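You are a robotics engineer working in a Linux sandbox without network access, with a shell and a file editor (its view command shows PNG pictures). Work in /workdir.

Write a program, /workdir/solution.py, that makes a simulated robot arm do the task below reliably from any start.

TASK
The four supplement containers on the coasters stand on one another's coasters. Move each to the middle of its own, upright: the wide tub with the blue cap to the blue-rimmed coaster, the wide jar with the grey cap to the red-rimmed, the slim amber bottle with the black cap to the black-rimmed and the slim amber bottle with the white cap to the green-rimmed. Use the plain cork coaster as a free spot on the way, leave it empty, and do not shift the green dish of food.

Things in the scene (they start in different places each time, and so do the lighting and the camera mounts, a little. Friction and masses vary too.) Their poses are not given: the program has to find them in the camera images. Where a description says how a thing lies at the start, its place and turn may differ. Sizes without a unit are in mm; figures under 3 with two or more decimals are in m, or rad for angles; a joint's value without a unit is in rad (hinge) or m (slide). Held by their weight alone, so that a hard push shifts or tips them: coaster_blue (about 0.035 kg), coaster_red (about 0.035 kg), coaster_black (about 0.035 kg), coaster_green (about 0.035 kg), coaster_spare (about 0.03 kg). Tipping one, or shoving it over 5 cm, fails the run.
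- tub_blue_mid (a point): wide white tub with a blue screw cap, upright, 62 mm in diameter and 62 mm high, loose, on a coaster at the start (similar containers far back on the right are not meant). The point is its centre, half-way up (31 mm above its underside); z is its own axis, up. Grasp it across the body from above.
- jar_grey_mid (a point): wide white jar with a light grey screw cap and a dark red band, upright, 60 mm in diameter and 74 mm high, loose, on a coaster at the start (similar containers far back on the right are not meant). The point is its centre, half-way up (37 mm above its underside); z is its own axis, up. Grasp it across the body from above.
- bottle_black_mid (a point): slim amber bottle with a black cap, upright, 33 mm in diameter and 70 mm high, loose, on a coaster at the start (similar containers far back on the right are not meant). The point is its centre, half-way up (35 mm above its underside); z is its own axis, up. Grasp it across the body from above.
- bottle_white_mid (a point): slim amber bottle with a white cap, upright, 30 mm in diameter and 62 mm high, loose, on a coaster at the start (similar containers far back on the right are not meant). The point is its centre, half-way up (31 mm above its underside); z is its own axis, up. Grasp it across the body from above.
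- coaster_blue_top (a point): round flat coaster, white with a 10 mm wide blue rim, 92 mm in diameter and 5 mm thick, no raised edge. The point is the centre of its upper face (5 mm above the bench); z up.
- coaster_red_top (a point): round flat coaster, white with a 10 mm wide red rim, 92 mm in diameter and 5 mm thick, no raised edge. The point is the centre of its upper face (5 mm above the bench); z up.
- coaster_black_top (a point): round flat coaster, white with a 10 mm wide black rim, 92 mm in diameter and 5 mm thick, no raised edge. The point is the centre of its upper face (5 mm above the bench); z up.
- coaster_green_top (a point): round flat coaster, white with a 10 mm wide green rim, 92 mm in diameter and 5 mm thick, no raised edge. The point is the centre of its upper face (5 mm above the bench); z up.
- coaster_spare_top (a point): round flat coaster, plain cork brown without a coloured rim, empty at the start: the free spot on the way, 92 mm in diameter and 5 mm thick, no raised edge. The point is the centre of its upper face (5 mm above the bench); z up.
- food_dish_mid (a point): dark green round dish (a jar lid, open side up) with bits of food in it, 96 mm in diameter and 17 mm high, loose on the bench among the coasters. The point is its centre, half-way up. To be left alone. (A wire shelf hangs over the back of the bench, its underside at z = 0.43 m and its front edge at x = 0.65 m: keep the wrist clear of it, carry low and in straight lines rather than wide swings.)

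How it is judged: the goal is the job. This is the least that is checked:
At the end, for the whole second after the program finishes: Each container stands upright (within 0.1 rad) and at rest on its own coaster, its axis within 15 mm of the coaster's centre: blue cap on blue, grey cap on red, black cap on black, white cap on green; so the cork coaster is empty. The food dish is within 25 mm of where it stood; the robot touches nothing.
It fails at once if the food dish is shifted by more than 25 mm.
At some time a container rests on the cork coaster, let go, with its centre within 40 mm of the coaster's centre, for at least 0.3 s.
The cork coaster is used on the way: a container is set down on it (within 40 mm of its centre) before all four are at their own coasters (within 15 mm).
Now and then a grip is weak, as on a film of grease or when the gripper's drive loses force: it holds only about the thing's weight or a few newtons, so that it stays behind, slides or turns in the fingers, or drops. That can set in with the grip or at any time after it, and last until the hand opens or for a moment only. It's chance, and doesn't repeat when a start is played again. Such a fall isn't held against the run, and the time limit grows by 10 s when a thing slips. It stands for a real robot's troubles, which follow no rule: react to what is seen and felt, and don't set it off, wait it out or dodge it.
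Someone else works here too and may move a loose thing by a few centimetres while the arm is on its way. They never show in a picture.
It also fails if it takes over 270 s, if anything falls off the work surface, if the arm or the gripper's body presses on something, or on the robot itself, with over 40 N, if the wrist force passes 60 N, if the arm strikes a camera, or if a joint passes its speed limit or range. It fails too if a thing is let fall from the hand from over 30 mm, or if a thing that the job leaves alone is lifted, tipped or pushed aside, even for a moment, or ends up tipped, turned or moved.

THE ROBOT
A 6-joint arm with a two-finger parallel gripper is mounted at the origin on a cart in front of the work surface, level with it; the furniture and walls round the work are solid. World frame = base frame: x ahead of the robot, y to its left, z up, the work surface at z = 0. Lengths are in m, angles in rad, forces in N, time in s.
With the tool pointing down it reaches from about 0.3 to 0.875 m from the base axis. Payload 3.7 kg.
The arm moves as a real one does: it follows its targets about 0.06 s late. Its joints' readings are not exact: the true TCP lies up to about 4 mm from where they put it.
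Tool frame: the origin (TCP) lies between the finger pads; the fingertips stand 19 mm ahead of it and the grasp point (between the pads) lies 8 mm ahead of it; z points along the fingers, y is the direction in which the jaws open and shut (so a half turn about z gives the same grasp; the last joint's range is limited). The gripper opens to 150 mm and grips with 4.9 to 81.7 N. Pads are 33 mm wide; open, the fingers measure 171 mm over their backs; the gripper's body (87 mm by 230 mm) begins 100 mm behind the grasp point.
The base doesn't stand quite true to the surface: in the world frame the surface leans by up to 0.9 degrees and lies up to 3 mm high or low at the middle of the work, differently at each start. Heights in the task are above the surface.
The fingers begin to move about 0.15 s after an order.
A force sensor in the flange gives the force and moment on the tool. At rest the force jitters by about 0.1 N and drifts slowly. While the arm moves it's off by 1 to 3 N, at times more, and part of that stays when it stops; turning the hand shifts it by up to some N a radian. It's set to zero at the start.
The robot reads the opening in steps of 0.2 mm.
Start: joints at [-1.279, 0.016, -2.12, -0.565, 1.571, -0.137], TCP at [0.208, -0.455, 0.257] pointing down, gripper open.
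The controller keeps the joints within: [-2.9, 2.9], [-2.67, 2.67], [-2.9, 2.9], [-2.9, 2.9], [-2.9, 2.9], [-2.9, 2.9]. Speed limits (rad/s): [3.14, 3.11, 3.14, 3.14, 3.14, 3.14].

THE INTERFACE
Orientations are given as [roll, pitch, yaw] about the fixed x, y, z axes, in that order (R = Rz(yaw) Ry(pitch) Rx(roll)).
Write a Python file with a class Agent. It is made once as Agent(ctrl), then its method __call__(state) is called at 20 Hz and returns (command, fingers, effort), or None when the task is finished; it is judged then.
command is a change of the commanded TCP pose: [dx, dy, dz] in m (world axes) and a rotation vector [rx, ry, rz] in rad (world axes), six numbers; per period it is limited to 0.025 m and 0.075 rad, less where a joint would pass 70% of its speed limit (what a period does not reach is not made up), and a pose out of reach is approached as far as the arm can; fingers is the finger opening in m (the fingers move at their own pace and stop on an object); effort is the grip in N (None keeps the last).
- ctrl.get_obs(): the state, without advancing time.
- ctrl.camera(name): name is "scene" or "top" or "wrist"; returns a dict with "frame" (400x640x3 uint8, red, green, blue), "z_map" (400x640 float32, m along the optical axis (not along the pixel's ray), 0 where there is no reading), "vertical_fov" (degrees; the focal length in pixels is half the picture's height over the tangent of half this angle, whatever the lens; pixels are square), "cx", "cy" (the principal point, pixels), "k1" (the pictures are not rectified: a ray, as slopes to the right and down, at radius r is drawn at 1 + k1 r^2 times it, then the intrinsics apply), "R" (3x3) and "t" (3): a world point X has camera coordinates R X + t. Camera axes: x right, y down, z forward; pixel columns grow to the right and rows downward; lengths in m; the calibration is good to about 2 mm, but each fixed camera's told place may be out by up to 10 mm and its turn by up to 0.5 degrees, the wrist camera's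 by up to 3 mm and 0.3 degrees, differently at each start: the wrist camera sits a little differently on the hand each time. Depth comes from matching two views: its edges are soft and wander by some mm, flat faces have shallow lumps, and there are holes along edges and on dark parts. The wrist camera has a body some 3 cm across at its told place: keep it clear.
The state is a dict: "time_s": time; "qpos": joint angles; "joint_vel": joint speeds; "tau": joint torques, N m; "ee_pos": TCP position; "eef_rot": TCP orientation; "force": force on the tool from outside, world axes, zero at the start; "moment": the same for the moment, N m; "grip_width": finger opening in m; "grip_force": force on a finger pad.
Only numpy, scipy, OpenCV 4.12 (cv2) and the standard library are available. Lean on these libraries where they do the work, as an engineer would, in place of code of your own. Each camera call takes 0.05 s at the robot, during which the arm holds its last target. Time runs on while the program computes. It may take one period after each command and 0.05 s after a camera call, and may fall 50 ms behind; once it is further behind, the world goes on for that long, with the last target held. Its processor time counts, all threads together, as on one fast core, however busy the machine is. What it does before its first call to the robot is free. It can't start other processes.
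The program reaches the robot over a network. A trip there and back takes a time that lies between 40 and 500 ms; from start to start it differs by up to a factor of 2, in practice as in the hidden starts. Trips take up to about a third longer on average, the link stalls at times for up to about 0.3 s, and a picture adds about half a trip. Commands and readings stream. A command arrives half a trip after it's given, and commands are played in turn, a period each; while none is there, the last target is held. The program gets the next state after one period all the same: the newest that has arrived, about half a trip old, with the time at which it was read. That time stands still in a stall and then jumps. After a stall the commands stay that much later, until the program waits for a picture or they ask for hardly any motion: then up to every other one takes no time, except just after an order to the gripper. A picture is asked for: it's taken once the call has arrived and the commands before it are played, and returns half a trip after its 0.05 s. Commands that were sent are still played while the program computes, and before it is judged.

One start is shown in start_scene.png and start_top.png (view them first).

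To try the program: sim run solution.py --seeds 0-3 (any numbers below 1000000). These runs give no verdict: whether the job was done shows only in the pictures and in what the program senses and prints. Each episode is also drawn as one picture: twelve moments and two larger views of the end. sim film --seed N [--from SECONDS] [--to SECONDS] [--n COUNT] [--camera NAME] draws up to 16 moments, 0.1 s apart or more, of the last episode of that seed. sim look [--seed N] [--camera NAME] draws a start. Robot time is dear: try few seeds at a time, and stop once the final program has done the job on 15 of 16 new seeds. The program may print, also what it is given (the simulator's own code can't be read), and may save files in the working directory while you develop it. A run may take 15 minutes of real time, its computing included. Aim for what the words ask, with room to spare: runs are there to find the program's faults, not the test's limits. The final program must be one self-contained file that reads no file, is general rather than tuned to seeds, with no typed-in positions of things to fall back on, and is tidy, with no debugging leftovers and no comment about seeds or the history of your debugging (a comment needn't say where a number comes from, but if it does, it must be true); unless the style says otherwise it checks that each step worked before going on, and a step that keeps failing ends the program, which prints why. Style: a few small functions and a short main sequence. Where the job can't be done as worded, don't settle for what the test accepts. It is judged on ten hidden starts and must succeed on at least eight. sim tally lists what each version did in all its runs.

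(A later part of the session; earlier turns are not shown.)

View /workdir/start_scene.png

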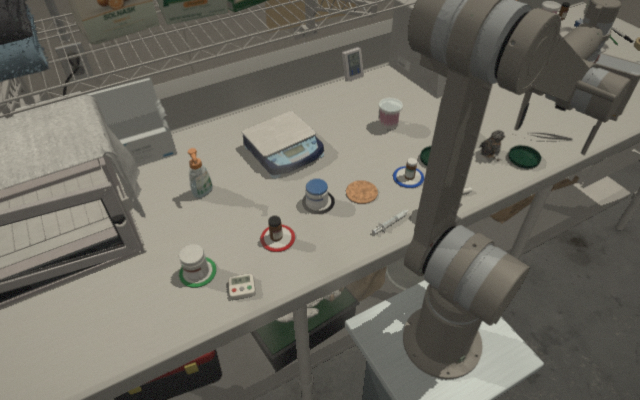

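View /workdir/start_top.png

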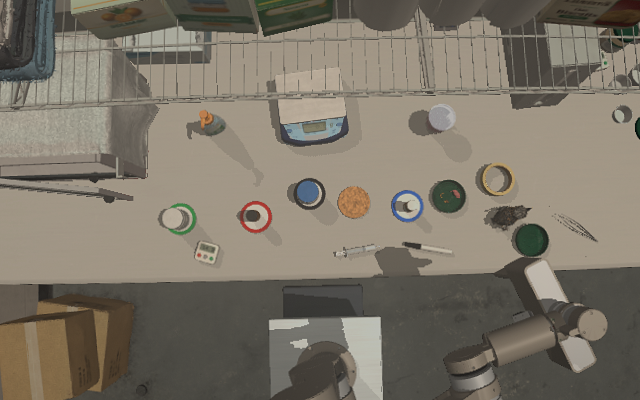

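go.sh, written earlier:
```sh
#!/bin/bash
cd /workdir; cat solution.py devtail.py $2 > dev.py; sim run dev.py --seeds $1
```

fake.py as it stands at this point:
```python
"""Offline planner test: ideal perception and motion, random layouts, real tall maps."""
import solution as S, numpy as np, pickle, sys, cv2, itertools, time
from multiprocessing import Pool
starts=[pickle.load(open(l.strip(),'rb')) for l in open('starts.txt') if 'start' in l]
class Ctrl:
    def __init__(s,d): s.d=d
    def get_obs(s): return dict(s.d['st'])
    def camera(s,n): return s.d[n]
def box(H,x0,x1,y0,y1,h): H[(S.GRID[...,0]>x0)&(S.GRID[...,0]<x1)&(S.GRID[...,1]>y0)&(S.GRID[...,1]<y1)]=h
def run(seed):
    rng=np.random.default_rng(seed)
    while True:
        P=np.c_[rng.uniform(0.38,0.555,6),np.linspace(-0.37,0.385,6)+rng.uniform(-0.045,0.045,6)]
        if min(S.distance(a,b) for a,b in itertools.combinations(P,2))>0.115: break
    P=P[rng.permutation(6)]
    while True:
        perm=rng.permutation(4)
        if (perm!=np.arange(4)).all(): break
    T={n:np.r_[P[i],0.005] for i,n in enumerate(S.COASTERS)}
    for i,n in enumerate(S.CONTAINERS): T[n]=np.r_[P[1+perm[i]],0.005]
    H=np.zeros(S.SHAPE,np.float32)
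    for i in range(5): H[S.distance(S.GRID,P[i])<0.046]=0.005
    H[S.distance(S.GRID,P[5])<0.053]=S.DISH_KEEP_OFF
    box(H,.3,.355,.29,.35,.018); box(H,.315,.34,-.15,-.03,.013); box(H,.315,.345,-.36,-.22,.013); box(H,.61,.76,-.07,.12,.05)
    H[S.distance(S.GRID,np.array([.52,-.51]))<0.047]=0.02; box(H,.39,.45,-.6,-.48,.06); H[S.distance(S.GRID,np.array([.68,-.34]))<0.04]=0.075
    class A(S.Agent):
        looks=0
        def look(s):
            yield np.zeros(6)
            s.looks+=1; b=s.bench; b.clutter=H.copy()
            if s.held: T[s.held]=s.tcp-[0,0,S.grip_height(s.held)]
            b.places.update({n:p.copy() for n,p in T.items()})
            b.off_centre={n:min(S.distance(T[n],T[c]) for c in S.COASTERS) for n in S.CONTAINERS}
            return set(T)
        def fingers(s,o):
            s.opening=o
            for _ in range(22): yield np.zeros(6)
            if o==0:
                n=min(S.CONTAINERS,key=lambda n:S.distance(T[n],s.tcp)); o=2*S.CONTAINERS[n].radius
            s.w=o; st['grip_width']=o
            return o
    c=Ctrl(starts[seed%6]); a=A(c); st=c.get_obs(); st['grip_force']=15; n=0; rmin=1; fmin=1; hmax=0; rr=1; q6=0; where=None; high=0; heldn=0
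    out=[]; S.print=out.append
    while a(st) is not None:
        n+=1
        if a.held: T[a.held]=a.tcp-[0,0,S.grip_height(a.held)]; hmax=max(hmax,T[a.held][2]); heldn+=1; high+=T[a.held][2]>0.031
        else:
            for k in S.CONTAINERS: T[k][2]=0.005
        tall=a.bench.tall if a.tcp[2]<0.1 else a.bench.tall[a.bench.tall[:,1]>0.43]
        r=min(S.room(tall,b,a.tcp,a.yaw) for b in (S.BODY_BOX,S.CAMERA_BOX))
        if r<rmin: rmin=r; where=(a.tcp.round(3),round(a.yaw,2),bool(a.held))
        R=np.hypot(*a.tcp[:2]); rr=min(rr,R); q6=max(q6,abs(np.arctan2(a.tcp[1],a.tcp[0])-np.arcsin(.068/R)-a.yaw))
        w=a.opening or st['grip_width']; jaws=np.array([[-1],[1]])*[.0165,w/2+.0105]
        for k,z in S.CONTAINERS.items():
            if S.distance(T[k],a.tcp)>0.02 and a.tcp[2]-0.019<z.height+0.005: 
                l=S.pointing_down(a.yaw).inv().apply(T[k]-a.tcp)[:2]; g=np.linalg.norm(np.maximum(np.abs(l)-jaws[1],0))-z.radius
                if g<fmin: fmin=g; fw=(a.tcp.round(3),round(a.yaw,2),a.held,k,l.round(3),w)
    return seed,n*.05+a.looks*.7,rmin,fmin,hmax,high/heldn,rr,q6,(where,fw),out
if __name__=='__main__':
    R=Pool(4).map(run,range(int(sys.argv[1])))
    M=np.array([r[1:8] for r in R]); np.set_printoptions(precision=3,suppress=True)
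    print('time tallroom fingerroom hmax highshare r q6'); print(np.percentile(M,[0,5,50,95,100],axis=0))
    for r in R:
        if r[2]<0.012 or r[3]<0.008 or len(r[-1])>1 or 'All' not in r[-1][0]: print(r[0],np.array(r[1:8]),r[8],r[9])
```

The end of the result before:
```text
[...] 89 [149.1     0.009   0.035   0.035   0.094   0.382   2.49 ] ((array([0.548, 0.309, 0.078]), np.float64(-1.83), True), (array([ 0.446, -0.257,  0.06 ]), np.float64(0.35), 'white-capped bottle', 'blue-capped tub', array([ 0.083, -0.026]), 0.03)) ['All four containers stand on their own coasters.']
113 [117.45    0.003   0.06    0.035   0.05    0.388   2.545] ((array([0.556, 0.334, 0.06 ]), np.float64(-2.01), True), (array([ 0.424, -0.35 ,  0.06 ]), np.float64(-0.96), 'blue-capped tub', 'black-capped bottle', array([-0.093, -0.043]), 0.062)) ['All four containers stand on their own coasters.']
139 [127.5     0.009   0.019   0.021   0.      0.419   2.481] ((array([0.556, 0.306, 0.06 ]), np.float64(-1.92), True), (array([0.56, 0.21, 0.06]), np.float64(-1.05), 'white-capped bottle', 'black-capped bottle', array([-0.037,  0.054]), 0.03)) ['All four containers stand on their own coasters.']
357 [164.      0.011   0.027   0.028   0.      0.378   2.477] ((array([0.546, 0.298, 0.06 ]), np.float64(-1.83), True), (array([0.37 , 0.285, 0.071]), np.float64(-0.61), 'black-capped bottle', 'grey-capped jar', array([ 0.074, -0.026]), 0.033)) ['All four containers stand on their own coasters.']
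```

```bash
cd /workdir; rm -f d/run_*; ./go.sh 13 inject.py | grep -vE "weak t|jump"; python3 -m pyflakes solution.py 2>&1 | head; awk 'length>115' solution.py; md5sum solution.py
```

```text
seed 13: ran (175.87 s, 2.31 s of it while the program computed)
  peaks (forces smoothed over 0.04 s; joint_speed as a share of its limit): {'wrist_N': 5.05, 'joint_speed': 0.64}
  printed:
    d/run_23921269
       BELIEF black-capped bottle
    Recovering: the black-capped bottle slipped in the fingers
    10-22 black-capped bottle -> cork coaster: False, 135.7 mm, looks 5-9
       BELIEF cork coaster
    22-38 black-capped bottle -> cork coaster: True, 0.9 mm, looks 10-16
       INJECT t=46.1 blue-capped tub [ 0.4533 -0.3279  0.0626] [0.     0.     1.3165]
    Recovering: the blue-capped tub slipped in the fingers
    38-50 blue-capped tub -> blue coaster: False, 134.3 mm, looks 17-21
       BELIEF blue coaster
    50-66 blue-capped tub -> blue coaster: True, 0.3 mm, looks 22-28
       BELIEF black-capped bottle
       INJECT t=76.8 black-capped bottle [ 0.3809 -0.2112  0.0671] [0. 0. 0.]
    Recovering: the grip on the black-capped bottle went weak
    66-81 black-capped bottle -> black coaster: False, 138.9 mm, looks 29-35
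    81-98 black-capped bottle -> black coaster: True, 0.8 mm, looks 36-42
       INJECT t=108.8 white-capped bottle [0.4232 0.1323 0.0642] [-0.0924 -0.2281  0.    ]
    Recovering: the white-capped bottle slipped in the fingers
    98-113 white-capped bottle -> cork coaster: False, 128.4 mm, looks 43-48
       BELIEF red coaster
    113-132 grey-capped jar -> red coaster: True, 1.3 mm, looks 49-56
       INJECT t=145.0 white-capped bottle [0.3817 0.2689 0.065 ] [0.1424 0.1588 0.    ]
    Recovering: the white-capped bottle slipped in the fingers
    132-149 white-capped bottle -> green coaster: False, 122.8 mm, looks 57-64
       BELIEF white-capped bottle
    149-165 white-capped bottle -> green coaster: True, 0.7 mm, looks 65-72
    All four containers stand on their own coasters.
    end {'blue-': 3.5, 'grey-': 2.1, 'black': 1.9, 'white': 2.7} looks 78
seed 13 drawn, picture: /workdir/pics/film_49_13.png
1 run
9d480c1a40844d97f6d3f91c47156b18  solution.py
```

```bash
cd /workdir; sim run solution.py --seeds 3000-3007 | tee f1.txt | grep -v drawn
```

```text
seed 3000: ran (143.8 s, 2.05 s of it while the program computed)
  peaks (forces smoothed over 0.04 s; joint_speed as a share of its limit): {'wrist_N': 5.99, 'joint_speed': 0.5}
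  printed:
    All four containers stand on their own coasters.
seed 3001: ran (147.83 s, 1.72 s of it while the program computed)
  peaks (forces smoothed over 0.04 s; joint_speed as a share of its limit): {'wrist_N': 2.92, 'joint_speed': 0.64}
  printed:
    All four containers stand on their own coasters.
seed 3002: ran (162.48 s, 2.62 s of it while the program computed)
  peaks (forces smoothed over 0.04 s; joint_speed as a share of its limit): {'wrist_N': 5.94, 'joint_speed': 0.52}
  printed:
    All four containers stand on their own coasters.
seed 3003: ran (170.05 s, 2.98 s of it while the program computed)
  peaks (forces smoothed over 0.04 s; joint_speed as a share of its limit): {'wrist_N': 3.99, 'joint_speed': 0.57}
  printed:
    Recovering: the white-capped bottle slipped in the fingers
    Recovering: the grip on the black-capped bottle went weak
    All four containers stand on their own coasters.
seed 3004: ran (129.16 s, 3.02 s of it while the program computed)
  peaks (forces smoothed over 0.04 s; joint_speed as a share of its limit): {'wrist_N': 3.95, 'joint_speed': 0.55}
  printed:
    All four containers stand on their own coasters.
seed 3005: ran (131.45 s, 2.02 s of it while the program computed)
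  peaks (forces smoothed over 0.04 s; joint_speed as a share of its limit): {'wrist_N': 5.86, 'joint_speed': 0.63}
  printed:
    Recovering: the black-capped bottle slipped in the fingers
    All four containers stand on their own coasters.
seed 3006: ran (148.8 s, 2.29 s of it while the program computed)
  peaks (forces smoothed over 0.04 s; joint_speed as a share of its limit): {'wrist_N': 4.12, 'joint_speed': 0.66}
  printed:
    All four containers stand on their own coasters.
seed 3007: ran (144.96 s, 2.35 s of it while the program computed)
  peaks (forces smoothed over 0.04 s; joint_speed as a share of its limit): {'wrist_N': 7.27, 'joint_speed': 0.63}
  printed:
    All four containers stand on their own coasters.
8 run
```

```bash
cd /workdir; sim run solution.py --seeds 3008-3015 | tee f2.txt | grep -v drawn; python3 - <<'E'
import cv2,numpy as np
fs=[l.split()[-1] for f in('f1.txt','f2.txt') for l in open(f) if 'drawn' in l]
ims=[]
for f in fs:
    im=cv2.imread(f); e=cv2.resize(im[790:990,720:1160],None,fx=1.6,fy=1.6,interpolation=cv2.INTER_CUBIC); cv2.putText(e,f[-8:-4],(5,25),0,0.8,(0,0,255),2); ims.append(e)
for k in (0,1): cv2.imwrite(f'end{k}.png',np.vstack([np.hstack(ims[8*k+i:8*k+i+2]) for i in range(0,8,2)]))
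E
```

View /workdir/end0.png

View /workdir/end1.png

```text
seed 3008: ran (148.93 s, 2.92 s of it while the program computed)
  peaks (forces smoothed over 0.04 s; joint_speed as a share of its limit): {'wrist_N': 4.81, 'joint_speed': 0.6}
  printed:
    All four containers stand on their own coasters.
seed 3009: ran (105.01 s, 1.73 s of it while the program computed)
  peaks (forces smoothed over 0.04 s; joint_speed as a share of its limit): {'wrist_N': 5.97, 'joint_speed': 0.59}
  printed:
    All four containers stand on their own coasters.
seed 3010: ran (132.87 s, 1.76 s of it while the program computed)
  peaks (forces smoothed over 0.04 s; joint_speed as a share of its limit): {'wrist_N': 4.55, 'joint_speed': 0.57}
  printed:
    All four containers stand on their own coasters.
seed 3011: ran (125.76 s, 1.43 s of it while the program computed)
  peaks (forces smoothed over 0.04 s; joint_speed as a share of its limit): {'wrist_N': 5.27, 'joint_speed': 0.45}
  printed:
    All four containers stand on their own coasters.
seed 3012: ran (151.3 s, 2.67 s of it while the program computed)
  peaks (forces smoothed over 0.04 s; joint_speed as a share of its limit): {'wrist_N': 5.34, 'joint_speed': 0.51}
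  printed:
    All four containers stand on their own coasters.
seed 3013: ran (144.42 s, 2.45 s of it while the program computed)
  peaks (forces smoothed over 0.04 s; joint_speed as a share of its limit): {'wrist_N': 6.67, 'joint_speed': 0.55}
  printed:
    All four containers stand on their own coasters.
seed 3014: ran (122.66 s, 2.2 s of it while the program computed)
  peaks (forces smoothed over 0.04 s; joint_speed as a share of its limit): {'wrist_N': 4.86, 'joint_speed': 0.5}
  printed:
    All four containers stand on their own coasters.
seed 3015: ran (142.91 s, 2.78 s of it while the program computed)
  peaks (forces smoothed over 0.04 s; joint_speed as a share of its limit): {'wrist_N': 3.71, 'joint_speed': 0.55}
  printed:
    Recovering: the grip on the white-capped bottle went weak
    Recovering: the grey-capped jar slipped in the fingers
    All four containers stand on their own coasters.
8 run
```

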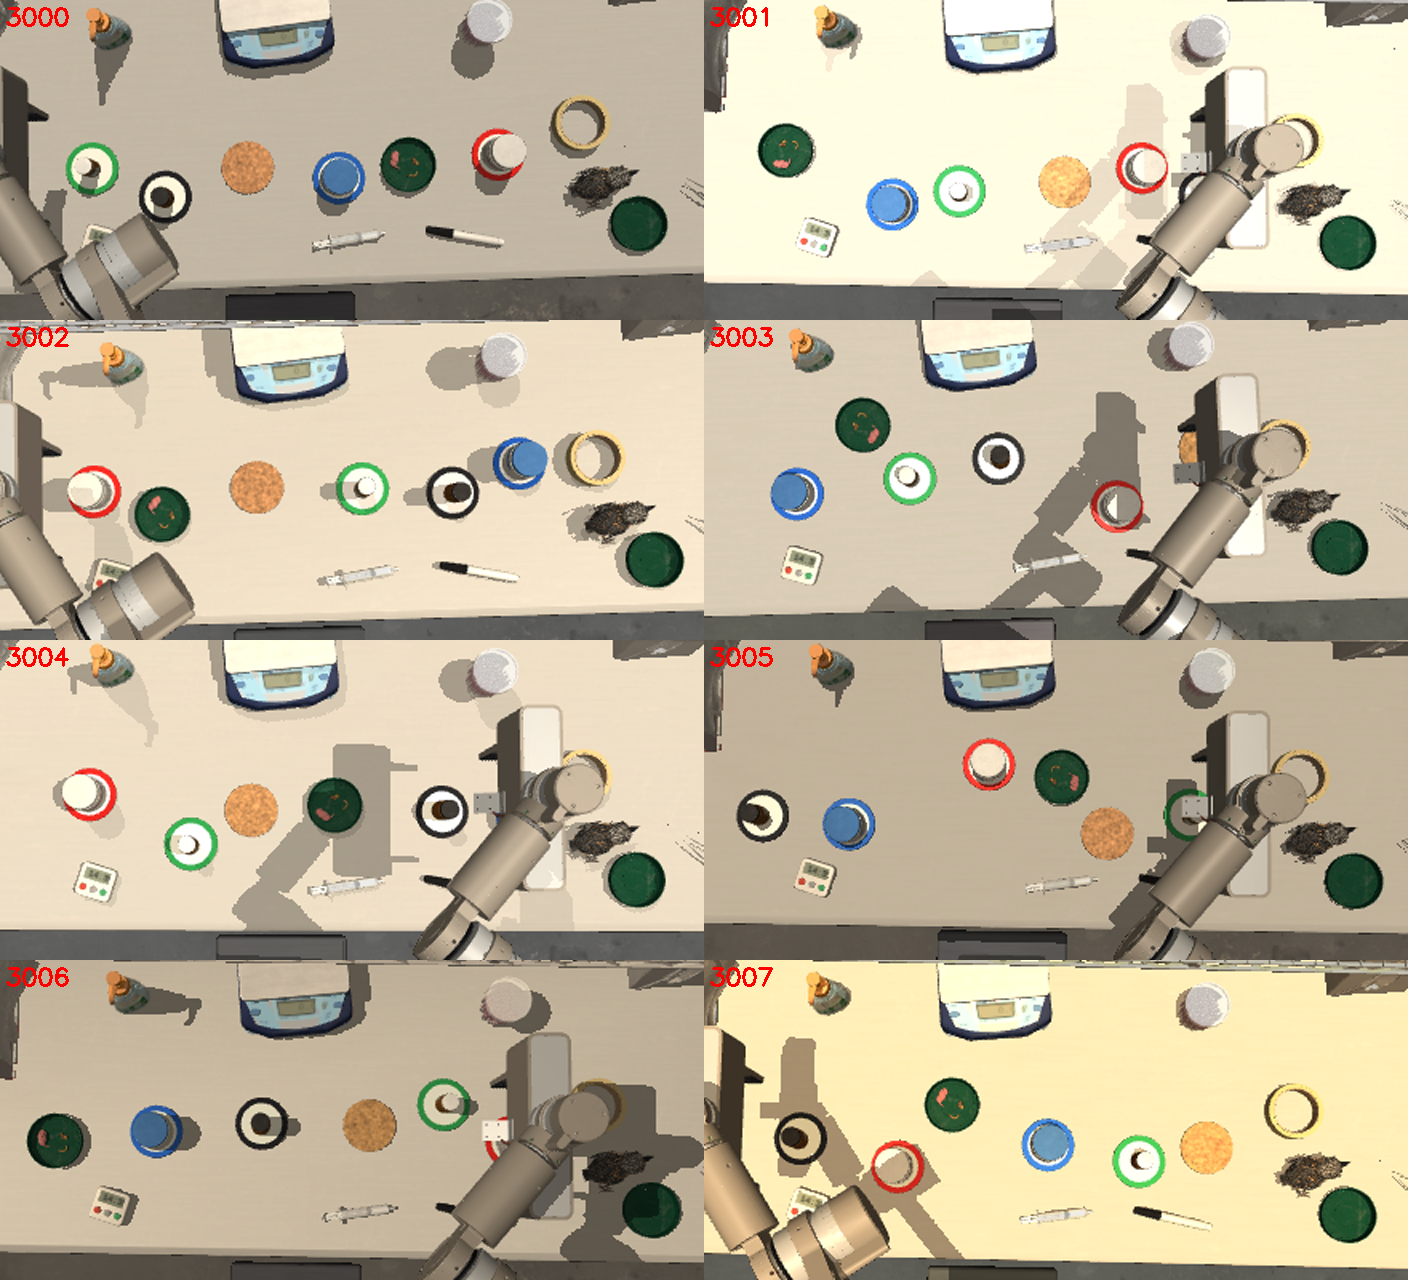

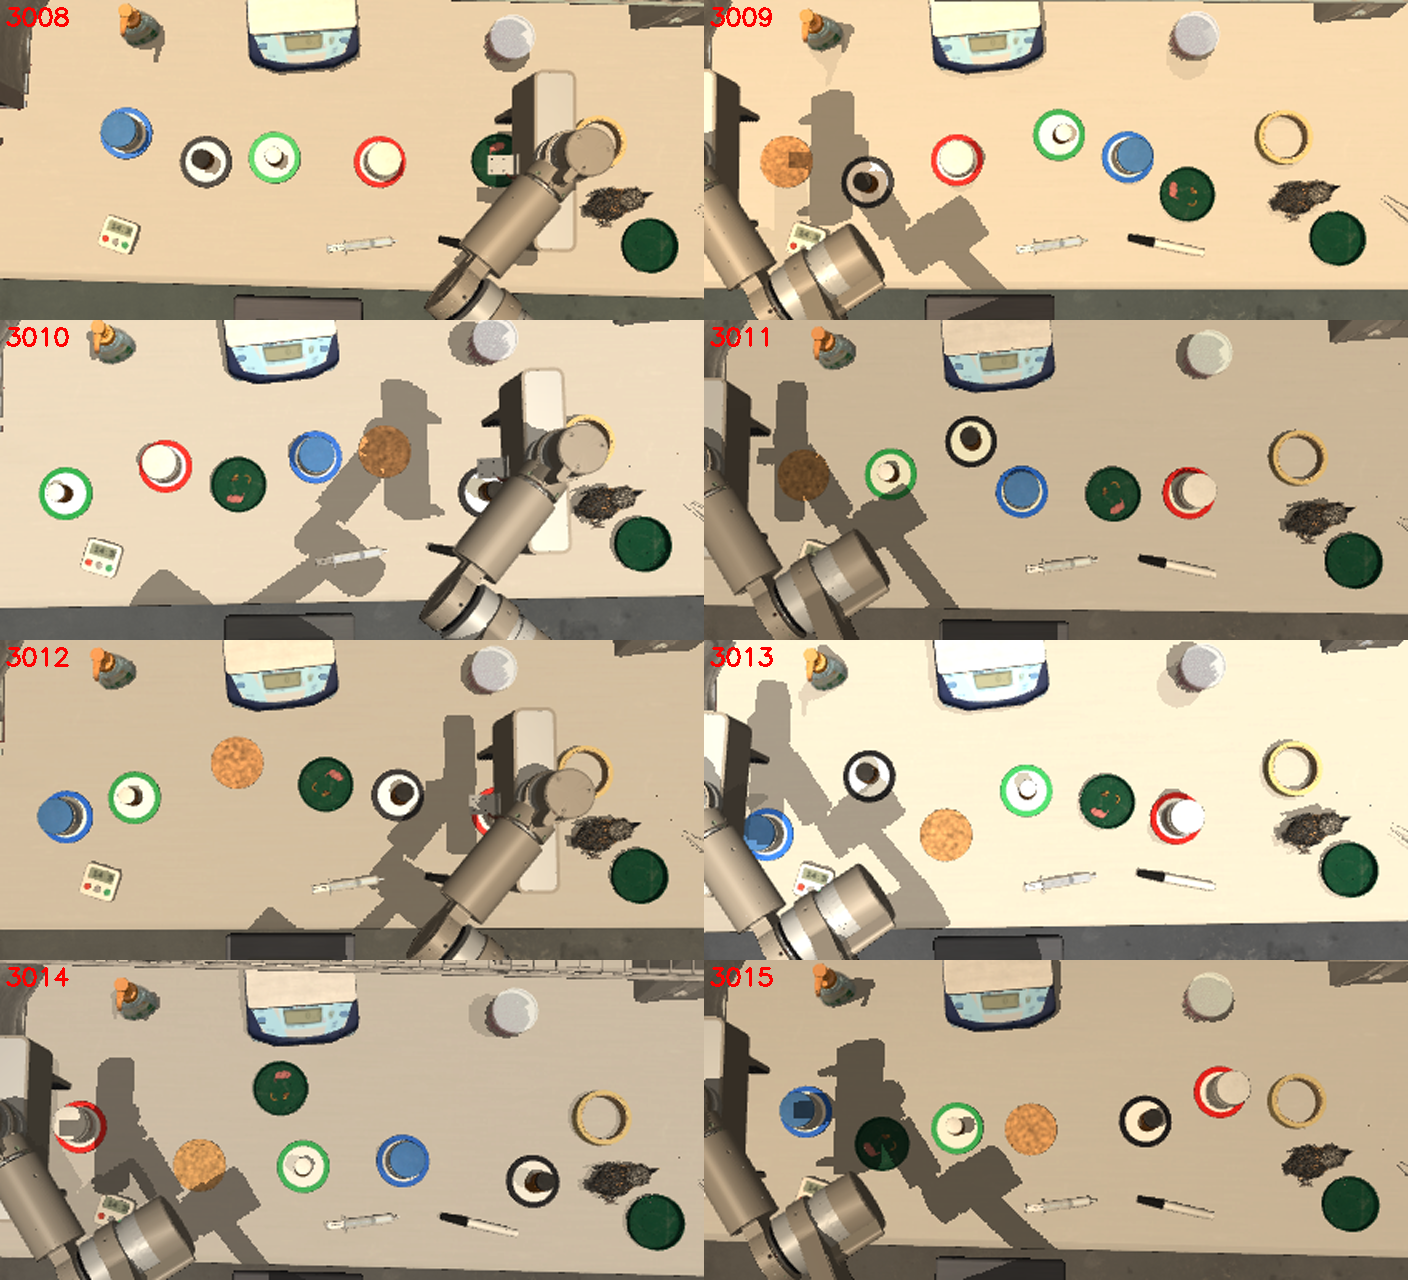

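```bash
cd /workdir; python3 - <<'E'
import cv2,numpy as np,subprocess,re
L=[l for f in('f1.txt','f2.txt') for l in open(f)]
fs={l.split()[1]:l.split()[-1] for l in L if 'drawn' in l}
ims=[]
for s in ('3001','3003','3004','3005','3006','3008','3010','3012'):
    e=cv2.resize(cv2.imread(fs[s])[675:,:600],(400,300)); cv2.putText(e,s,(5,25),0,0.8,(0,0,255),2); ims.append(e)
cv2.imwrite('m.png',np.vstack([np.hstack(ims[:4]),np.hstack(ims[4:])]))
ims=[]
for l in L:
    m=re.match(r'seed (\d+): ran \(([\d.]+)',l)
    if m:
        p=subprocess.run(f'sim film --seed {m[1]} --from 0 --to {m[2]} --n 2 --camera top',shell=True,capture_output=True,text=True).stdout.split()[-1]
        im=cv2.imread(p); w=400 if im.shape[1]%400==0 else im.shape[1]//2
        a,b=[cv2.cvtColor(im[:,k*w:(k+1)*w],cv2.COLOR_BGR2GRAY) for k in (0,1)]; h=a.shape[0]
        e=cv2.resize(np.dstack([a,a,b])[int(h*.25):int(h*.7),int(w*.15):int(w*.95)],(700,295),interpolation=cv2.INTER_CUBIC); cv2.putText(e,m[1],(5,25),0,0.8,(0,255,0),2); ims.append(e)
cv2.imwrite('m2.png',cv2.resize(np.vstack([np.hstack(ims[i:i+2]) for i in range(0,16,2)]),None,fx=0.8,fy=0.8,interpolation=cv2.INTER_AREA))
E
sed -i 's/for b in (S.BODY_BOX,S.CAMERA_BOX))/for b in (np.array([[-0.062,-0.02],[0,0.02]]),))/' fake.py; python3 fake.py 300 | cut -c1-170
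```

View /workdir/m.png

View /workdir/m2.png

```text
time tallroom fingerroom hmax highshare r q6
[[105.25    0.001   0.012   0.021   0.      0.355   2.147]
 [109.44    0.011   0.025   0.021   0.      0.357   2.147]
 [125.275   0.05    0.039   0.021   0.      0.389   2.416]
 [154.605   0.064   0.056   0.061   0.094   0.423   2.679]
 [169.3     0.068   0.08    0.077   0.253   0.449   2.722]]
12 [154.7     0.007   0.015   0.035   0.033   0.358   2.479] ((array([0.542, 0.419, 0.13 ]), np.float64(-1.92), False), (array([0.54 , 0.27 , 0.064]), np.float64(-1.05), 
42 [149.3     0.001   0.026   0.035   0.094   0.39    2.477] ((array([0.551, 0.423, 0.064]), np.float64(-1.88), True), (array([0.56 , 0.099, 0.064]), np.float64(-0.0), 'b
48 [132.2     0.005   0.043   0.021   0.      0.361   2.486] ((array([0.55 , 0.418, 0.064]), np.float64(-1.92), True), (array([ 0.4 , -0.15,  0.06]), np.float64(0.35), 'b
89 [149.1     0.003   0.035   0.035   0.094   0.382   2.49 ] ((array([0.538, 0.425, 0.068]), np.float64(-1.9), True), (array([ 0.446, -0.257,  0.06 ]), np.float64(0.35), 
117 [112.45    0.001   0.036   0.055   0.066   0.388   2.511] ((array([0.515, 0.428, 0.044]), np.float64(-1.92), False), (array([0.42 , 0.06 , 0.066]), np.float64(0.17), 
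119 [129.7     0.012   0.038   0.021   0.      0.361   2.492] ((array([0.528, 0.42 , 0.064]), np.float64(-1.92), True), (array([0.38, 0.03, 0.06]), np.float64(-0.47), 'bl
139 [127.5     0.006   0.019   0.021   0.      0.419   2.481] ((array([0.552, 0.427, 0.06 ]), np.float64(-1.91), True), (array([0.56, 0.21, 0.06]), np.float64(-1.05), 'wh
164 [143.35    0.007   0.038   0.021   0.      0.404   2.384] ((array([0.548, 0.417, 0.125]), np.float64(-1.83), False), (array([0.465, 0.116, 0.06 ]), np.float64(0.52), 
170 [139.15    0.004   0.038   0.021   0.      0.42    2.387] ((array([0.55 , 0.42 , 0.064]), np.float64(-1.77), True), (array([0.506, 0.25 , 0.064]), np.float64(-1.83), 
186 [121.75    0.004   0.045   0.035   0.073   0.397   2.505] ((array([0.547, 0.421, 0.06 ]), np.float64(-1.92), True), (array([0.392, 0.277, 0.06 ]), np.float64(-0.35), 
199 [124.      0.009   0.027   0.021   0.      0.409   2.418] ((array([0.554, 0.42 , 0.125]), np.float64(-1.83), False), (array([ 0.56 , -0.231,  0.064]), np.float64(-0.0
208 [137.15    0.002   0.034   0.061   0.074   0.385   2.414] ((array([0.518, 0.422, 0.06 ]), np.float64(-1.83), True), (array([0.54 , 0.12 , 0.077]), np.float64(-1.14), 
211 [119.      0.006   0.027   0.021   0.      0.401   2.486] ((array([0.546, 0.428, 0.064]), np.float64(-1.83), True), (array([ 0.461, -0.134,  0.064]), np.float64(0.52)
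221 [147.25    0.007   0.028   0.021   0.      0.377   2.49 ] ((array([0.534, 0.423, 0.06 ]), np.float64(-1.88), True), (array([0.358, 0.237, 0.064]), np.float64(-0.61), 
250 [108.85    0.009   0.046   0.028   0.      0.365   2.409] ((array([0.547, 0.407, 0.13 ]), np.float64(-1.83), False), (array([0.376, 0.084, 0.064]), np.float64(-0.61),
273 [118.3     0.011   0.035   0.021   0.      0.386   2.492] ((array([0.523, 0.415, 0.044]), np.float64(-1.92), False), (array([0.465, 0.182, 0.06 ]), np.float64(-2.01),
274 [109.25    0.011   0.041   0.021   0.      0.407   2.439] ((array([0.502, 0.412, 0.06 ]), np.float64(-1.83), True), (array([0.4  , 0.311, 0.06 ]), np.float64(0.09), '
```

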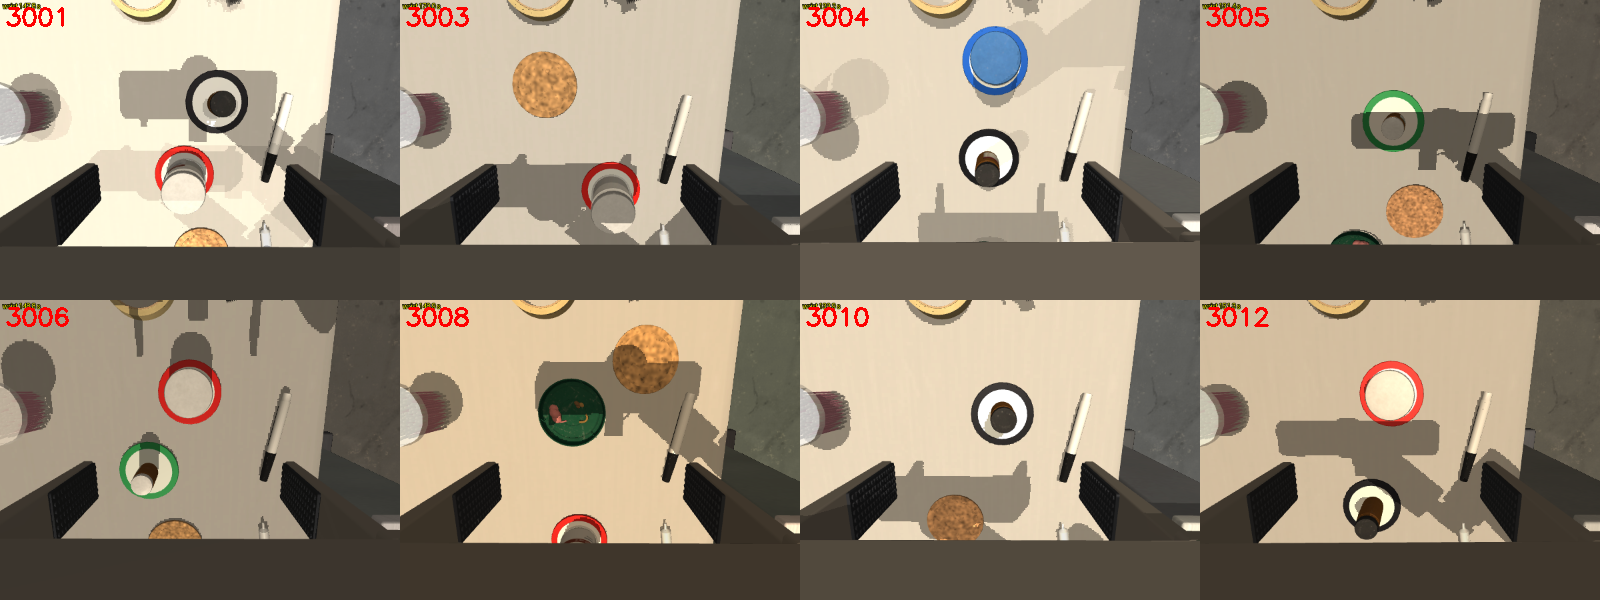

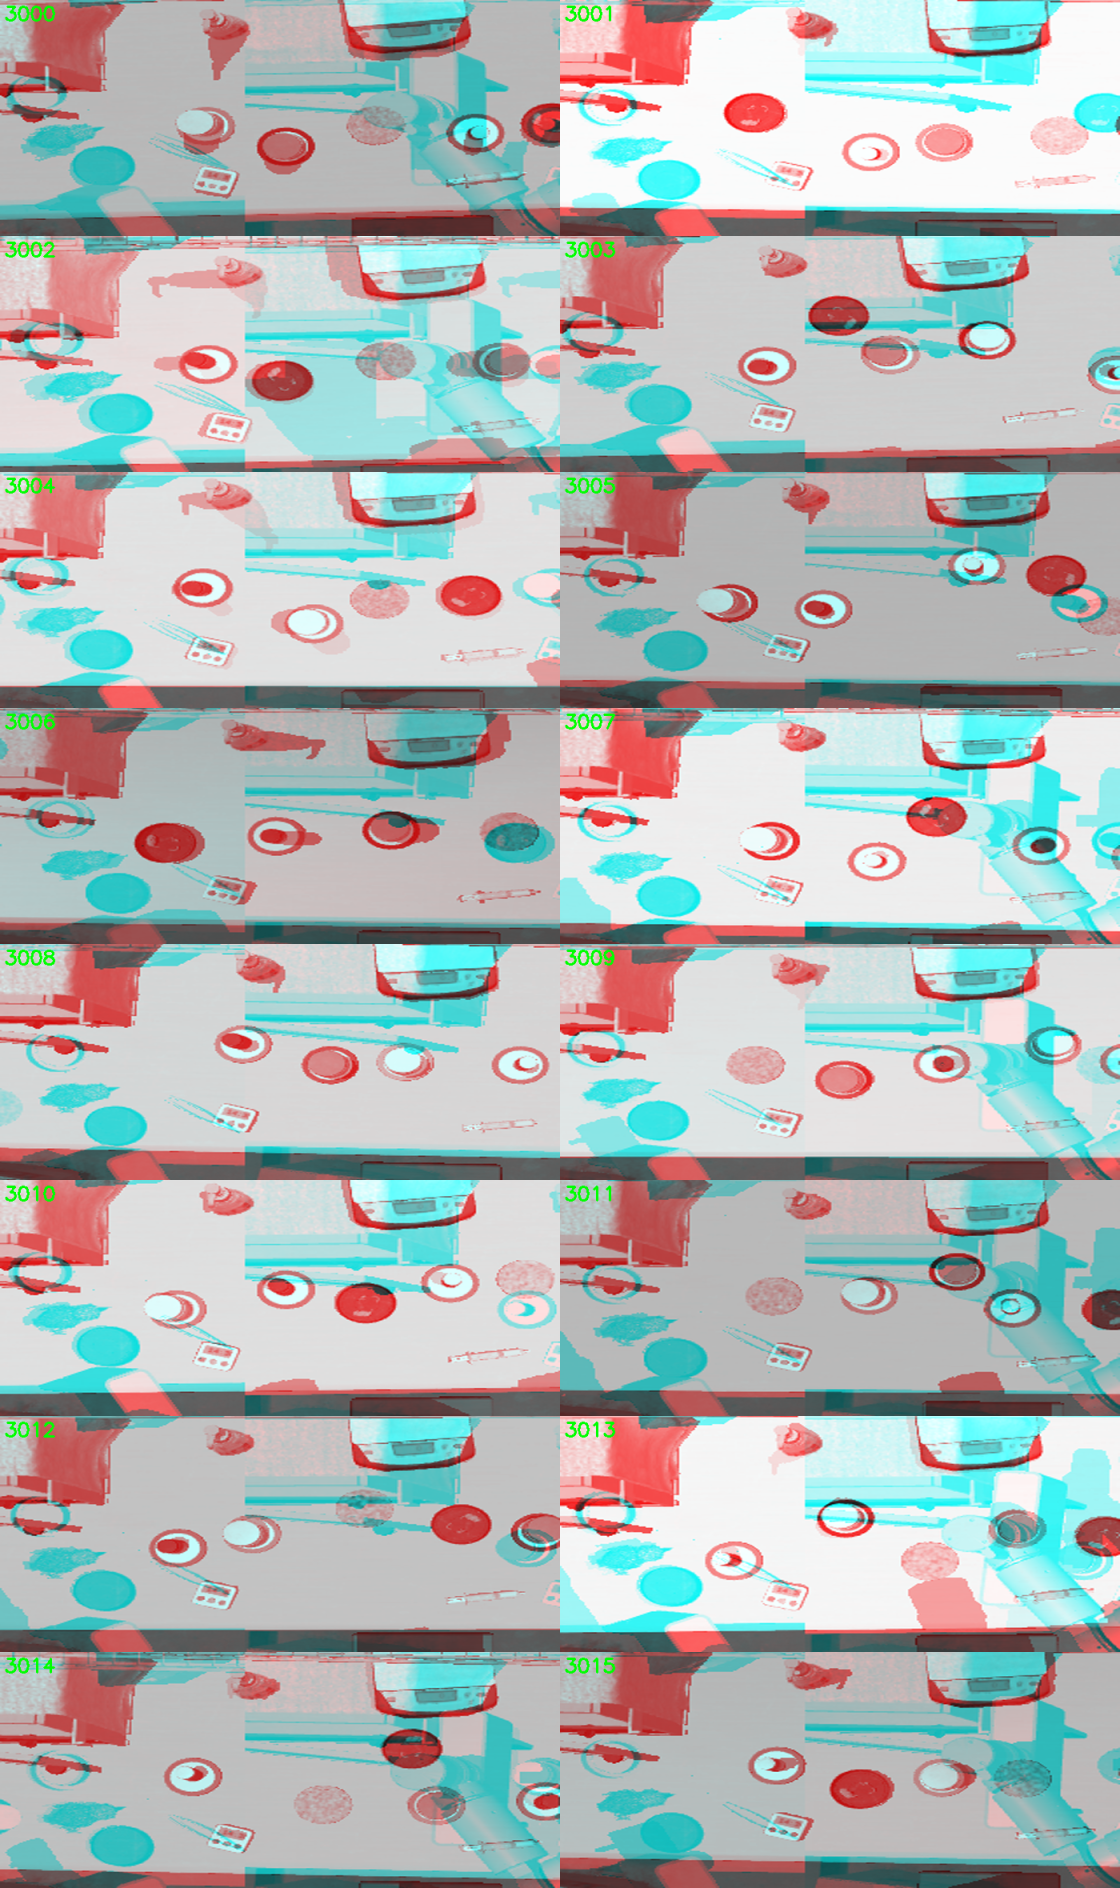

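```bash
cd /workdir; python3 - <<'E'
import cv2,numpy as np,glob,os
ims=[]
for s in range(3000,3016):
    im=cv2.imread(max(glob.glob(f'pics/part_*_{s}.png'),key=os.path.getmtime)); w=im.shape[1]//2
    a,b=[cv2.cvtColor(im[:,k*w:(k+1)*w],cv2.COLOR_BGR2GRAY) for k in (0,1)]; h=a.shape[0]
    e=cv2.resize(np.dstack([a,a,b])[int(h*.25):int(h*.7),int(w*.15):int(w*.95)],(600,220),interpolation=cv2.INTER_CUBIC); cv2.putText(e,str(s),(5,25),0,0.8,(0,255,0),2); ims.append(e)
cv2.imwrite('m2.png',np.vstack([np.hstack(ims[i:i+2]) for i in range(0,16,2)]))
E
md5sum solution.py; sim tally | tail -20; rm -rf d dev.py __pycache__; wc -l solution.py
```

View /workdir/m2.png

```text
9d480c1a40844d97f6d3f91c47156b18  solution.py
versions 1-5: 11 runs
version 6, dev.py: 3 runs, on seeds 15-17; peak wrist force 6 N, highest fall 8 mm, largest shift of a thing to be left alone 37 mm
version 7, dev.py: 3 runs, on seeds 20-21,24; peak wrist force 6 N, highest fall 12 mm, largest shift of a thing to be left alone 0 mm
version 8, dev.py: 3 runs, on seeds 3,6,25; peak wrist force 6 N, highest fall 0 mm, largest shift of a thing to be left alone 0 mm
version 9, solution.py: 8 runs, on seeds 1000-1007; peak wrist force 7 N, highest fall 0 mm, largest shift of a thing to be left alone 0 mm
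version 10, dev.py: 1 runs, on seeds 1003; peak wrist force 6 N, highest fall 0 mm, largest shift of a thing to be left alone 0 mm
version 11, dev.py: 2 runs, on seeds 21,1003; peak wrist force 6 N, highest fall 0 mm, largest shift of a thing to be left alone 0 mm
version 12, solution.py: 8 runs, on seeds 2000-2007; peak wrist force 38 N, highest fall 0 mm, largest shift of a thing to be left alone 0 mm
version 13, dev.py: 1 runs, on seeds 2000; peak wrist force 3 N, highest fall 0 mm, largest shift of a thing to be left alone 0 mm
version 14, probe.py: 6 runs, on seeds 2000-2005; peak wrist force 0 N, highest fall 0 mm, largest shift of a thing to be left alone 0 mm
version 15, dev.py: 2 runs, on seeds 2000,2002; peak wrist force 4 N, highest fall 0 mm, largest shift of a thing to be left alone 0 mm
version 16, dev.py: 1 runs, on seeds 13; peak wrist force 5 N, highest fall 11 mm, largest shift of a thing to be left alone 0 mm
version 17, solution.py as it stands: 16 runs, on seeds 3000-3015; peak wrist force 7 N, highest fall 0 mm, largest shift of a thing to be left alone 0 mm
577 solution.py
```

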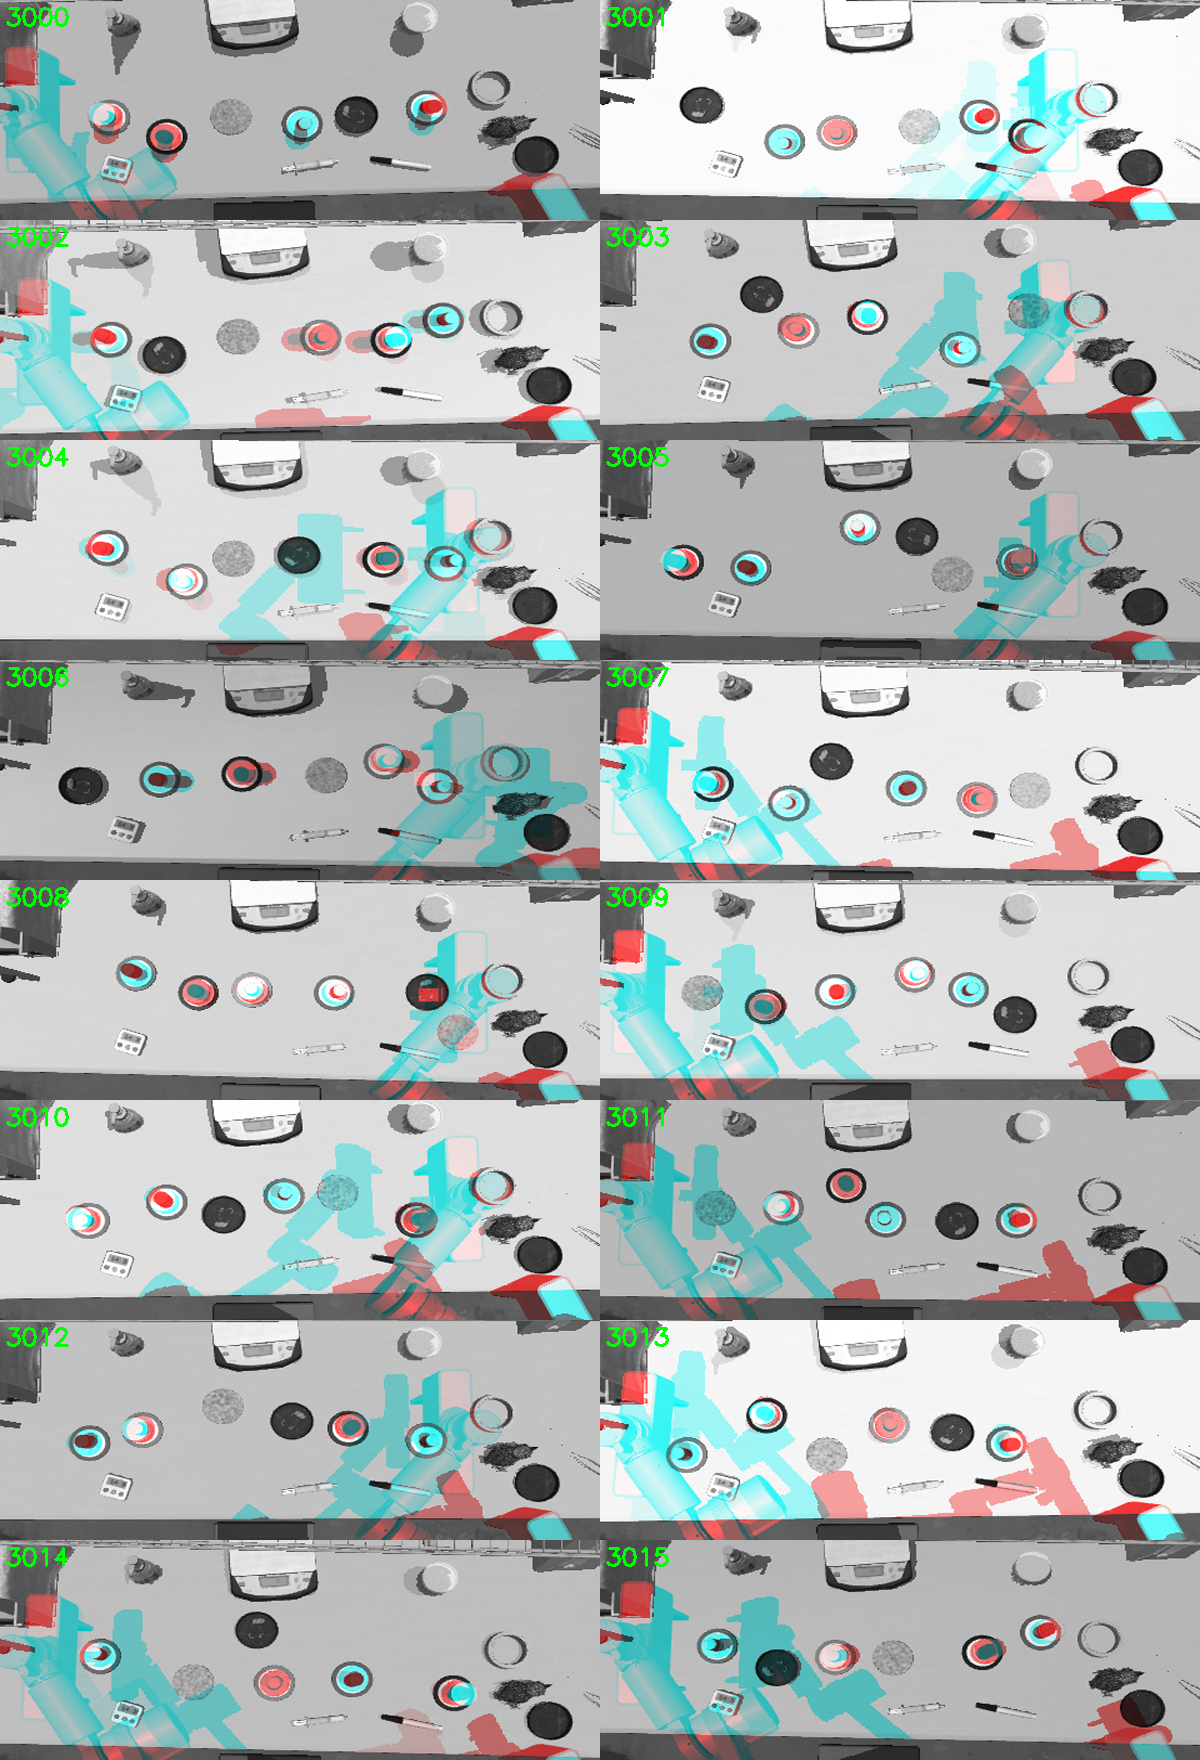

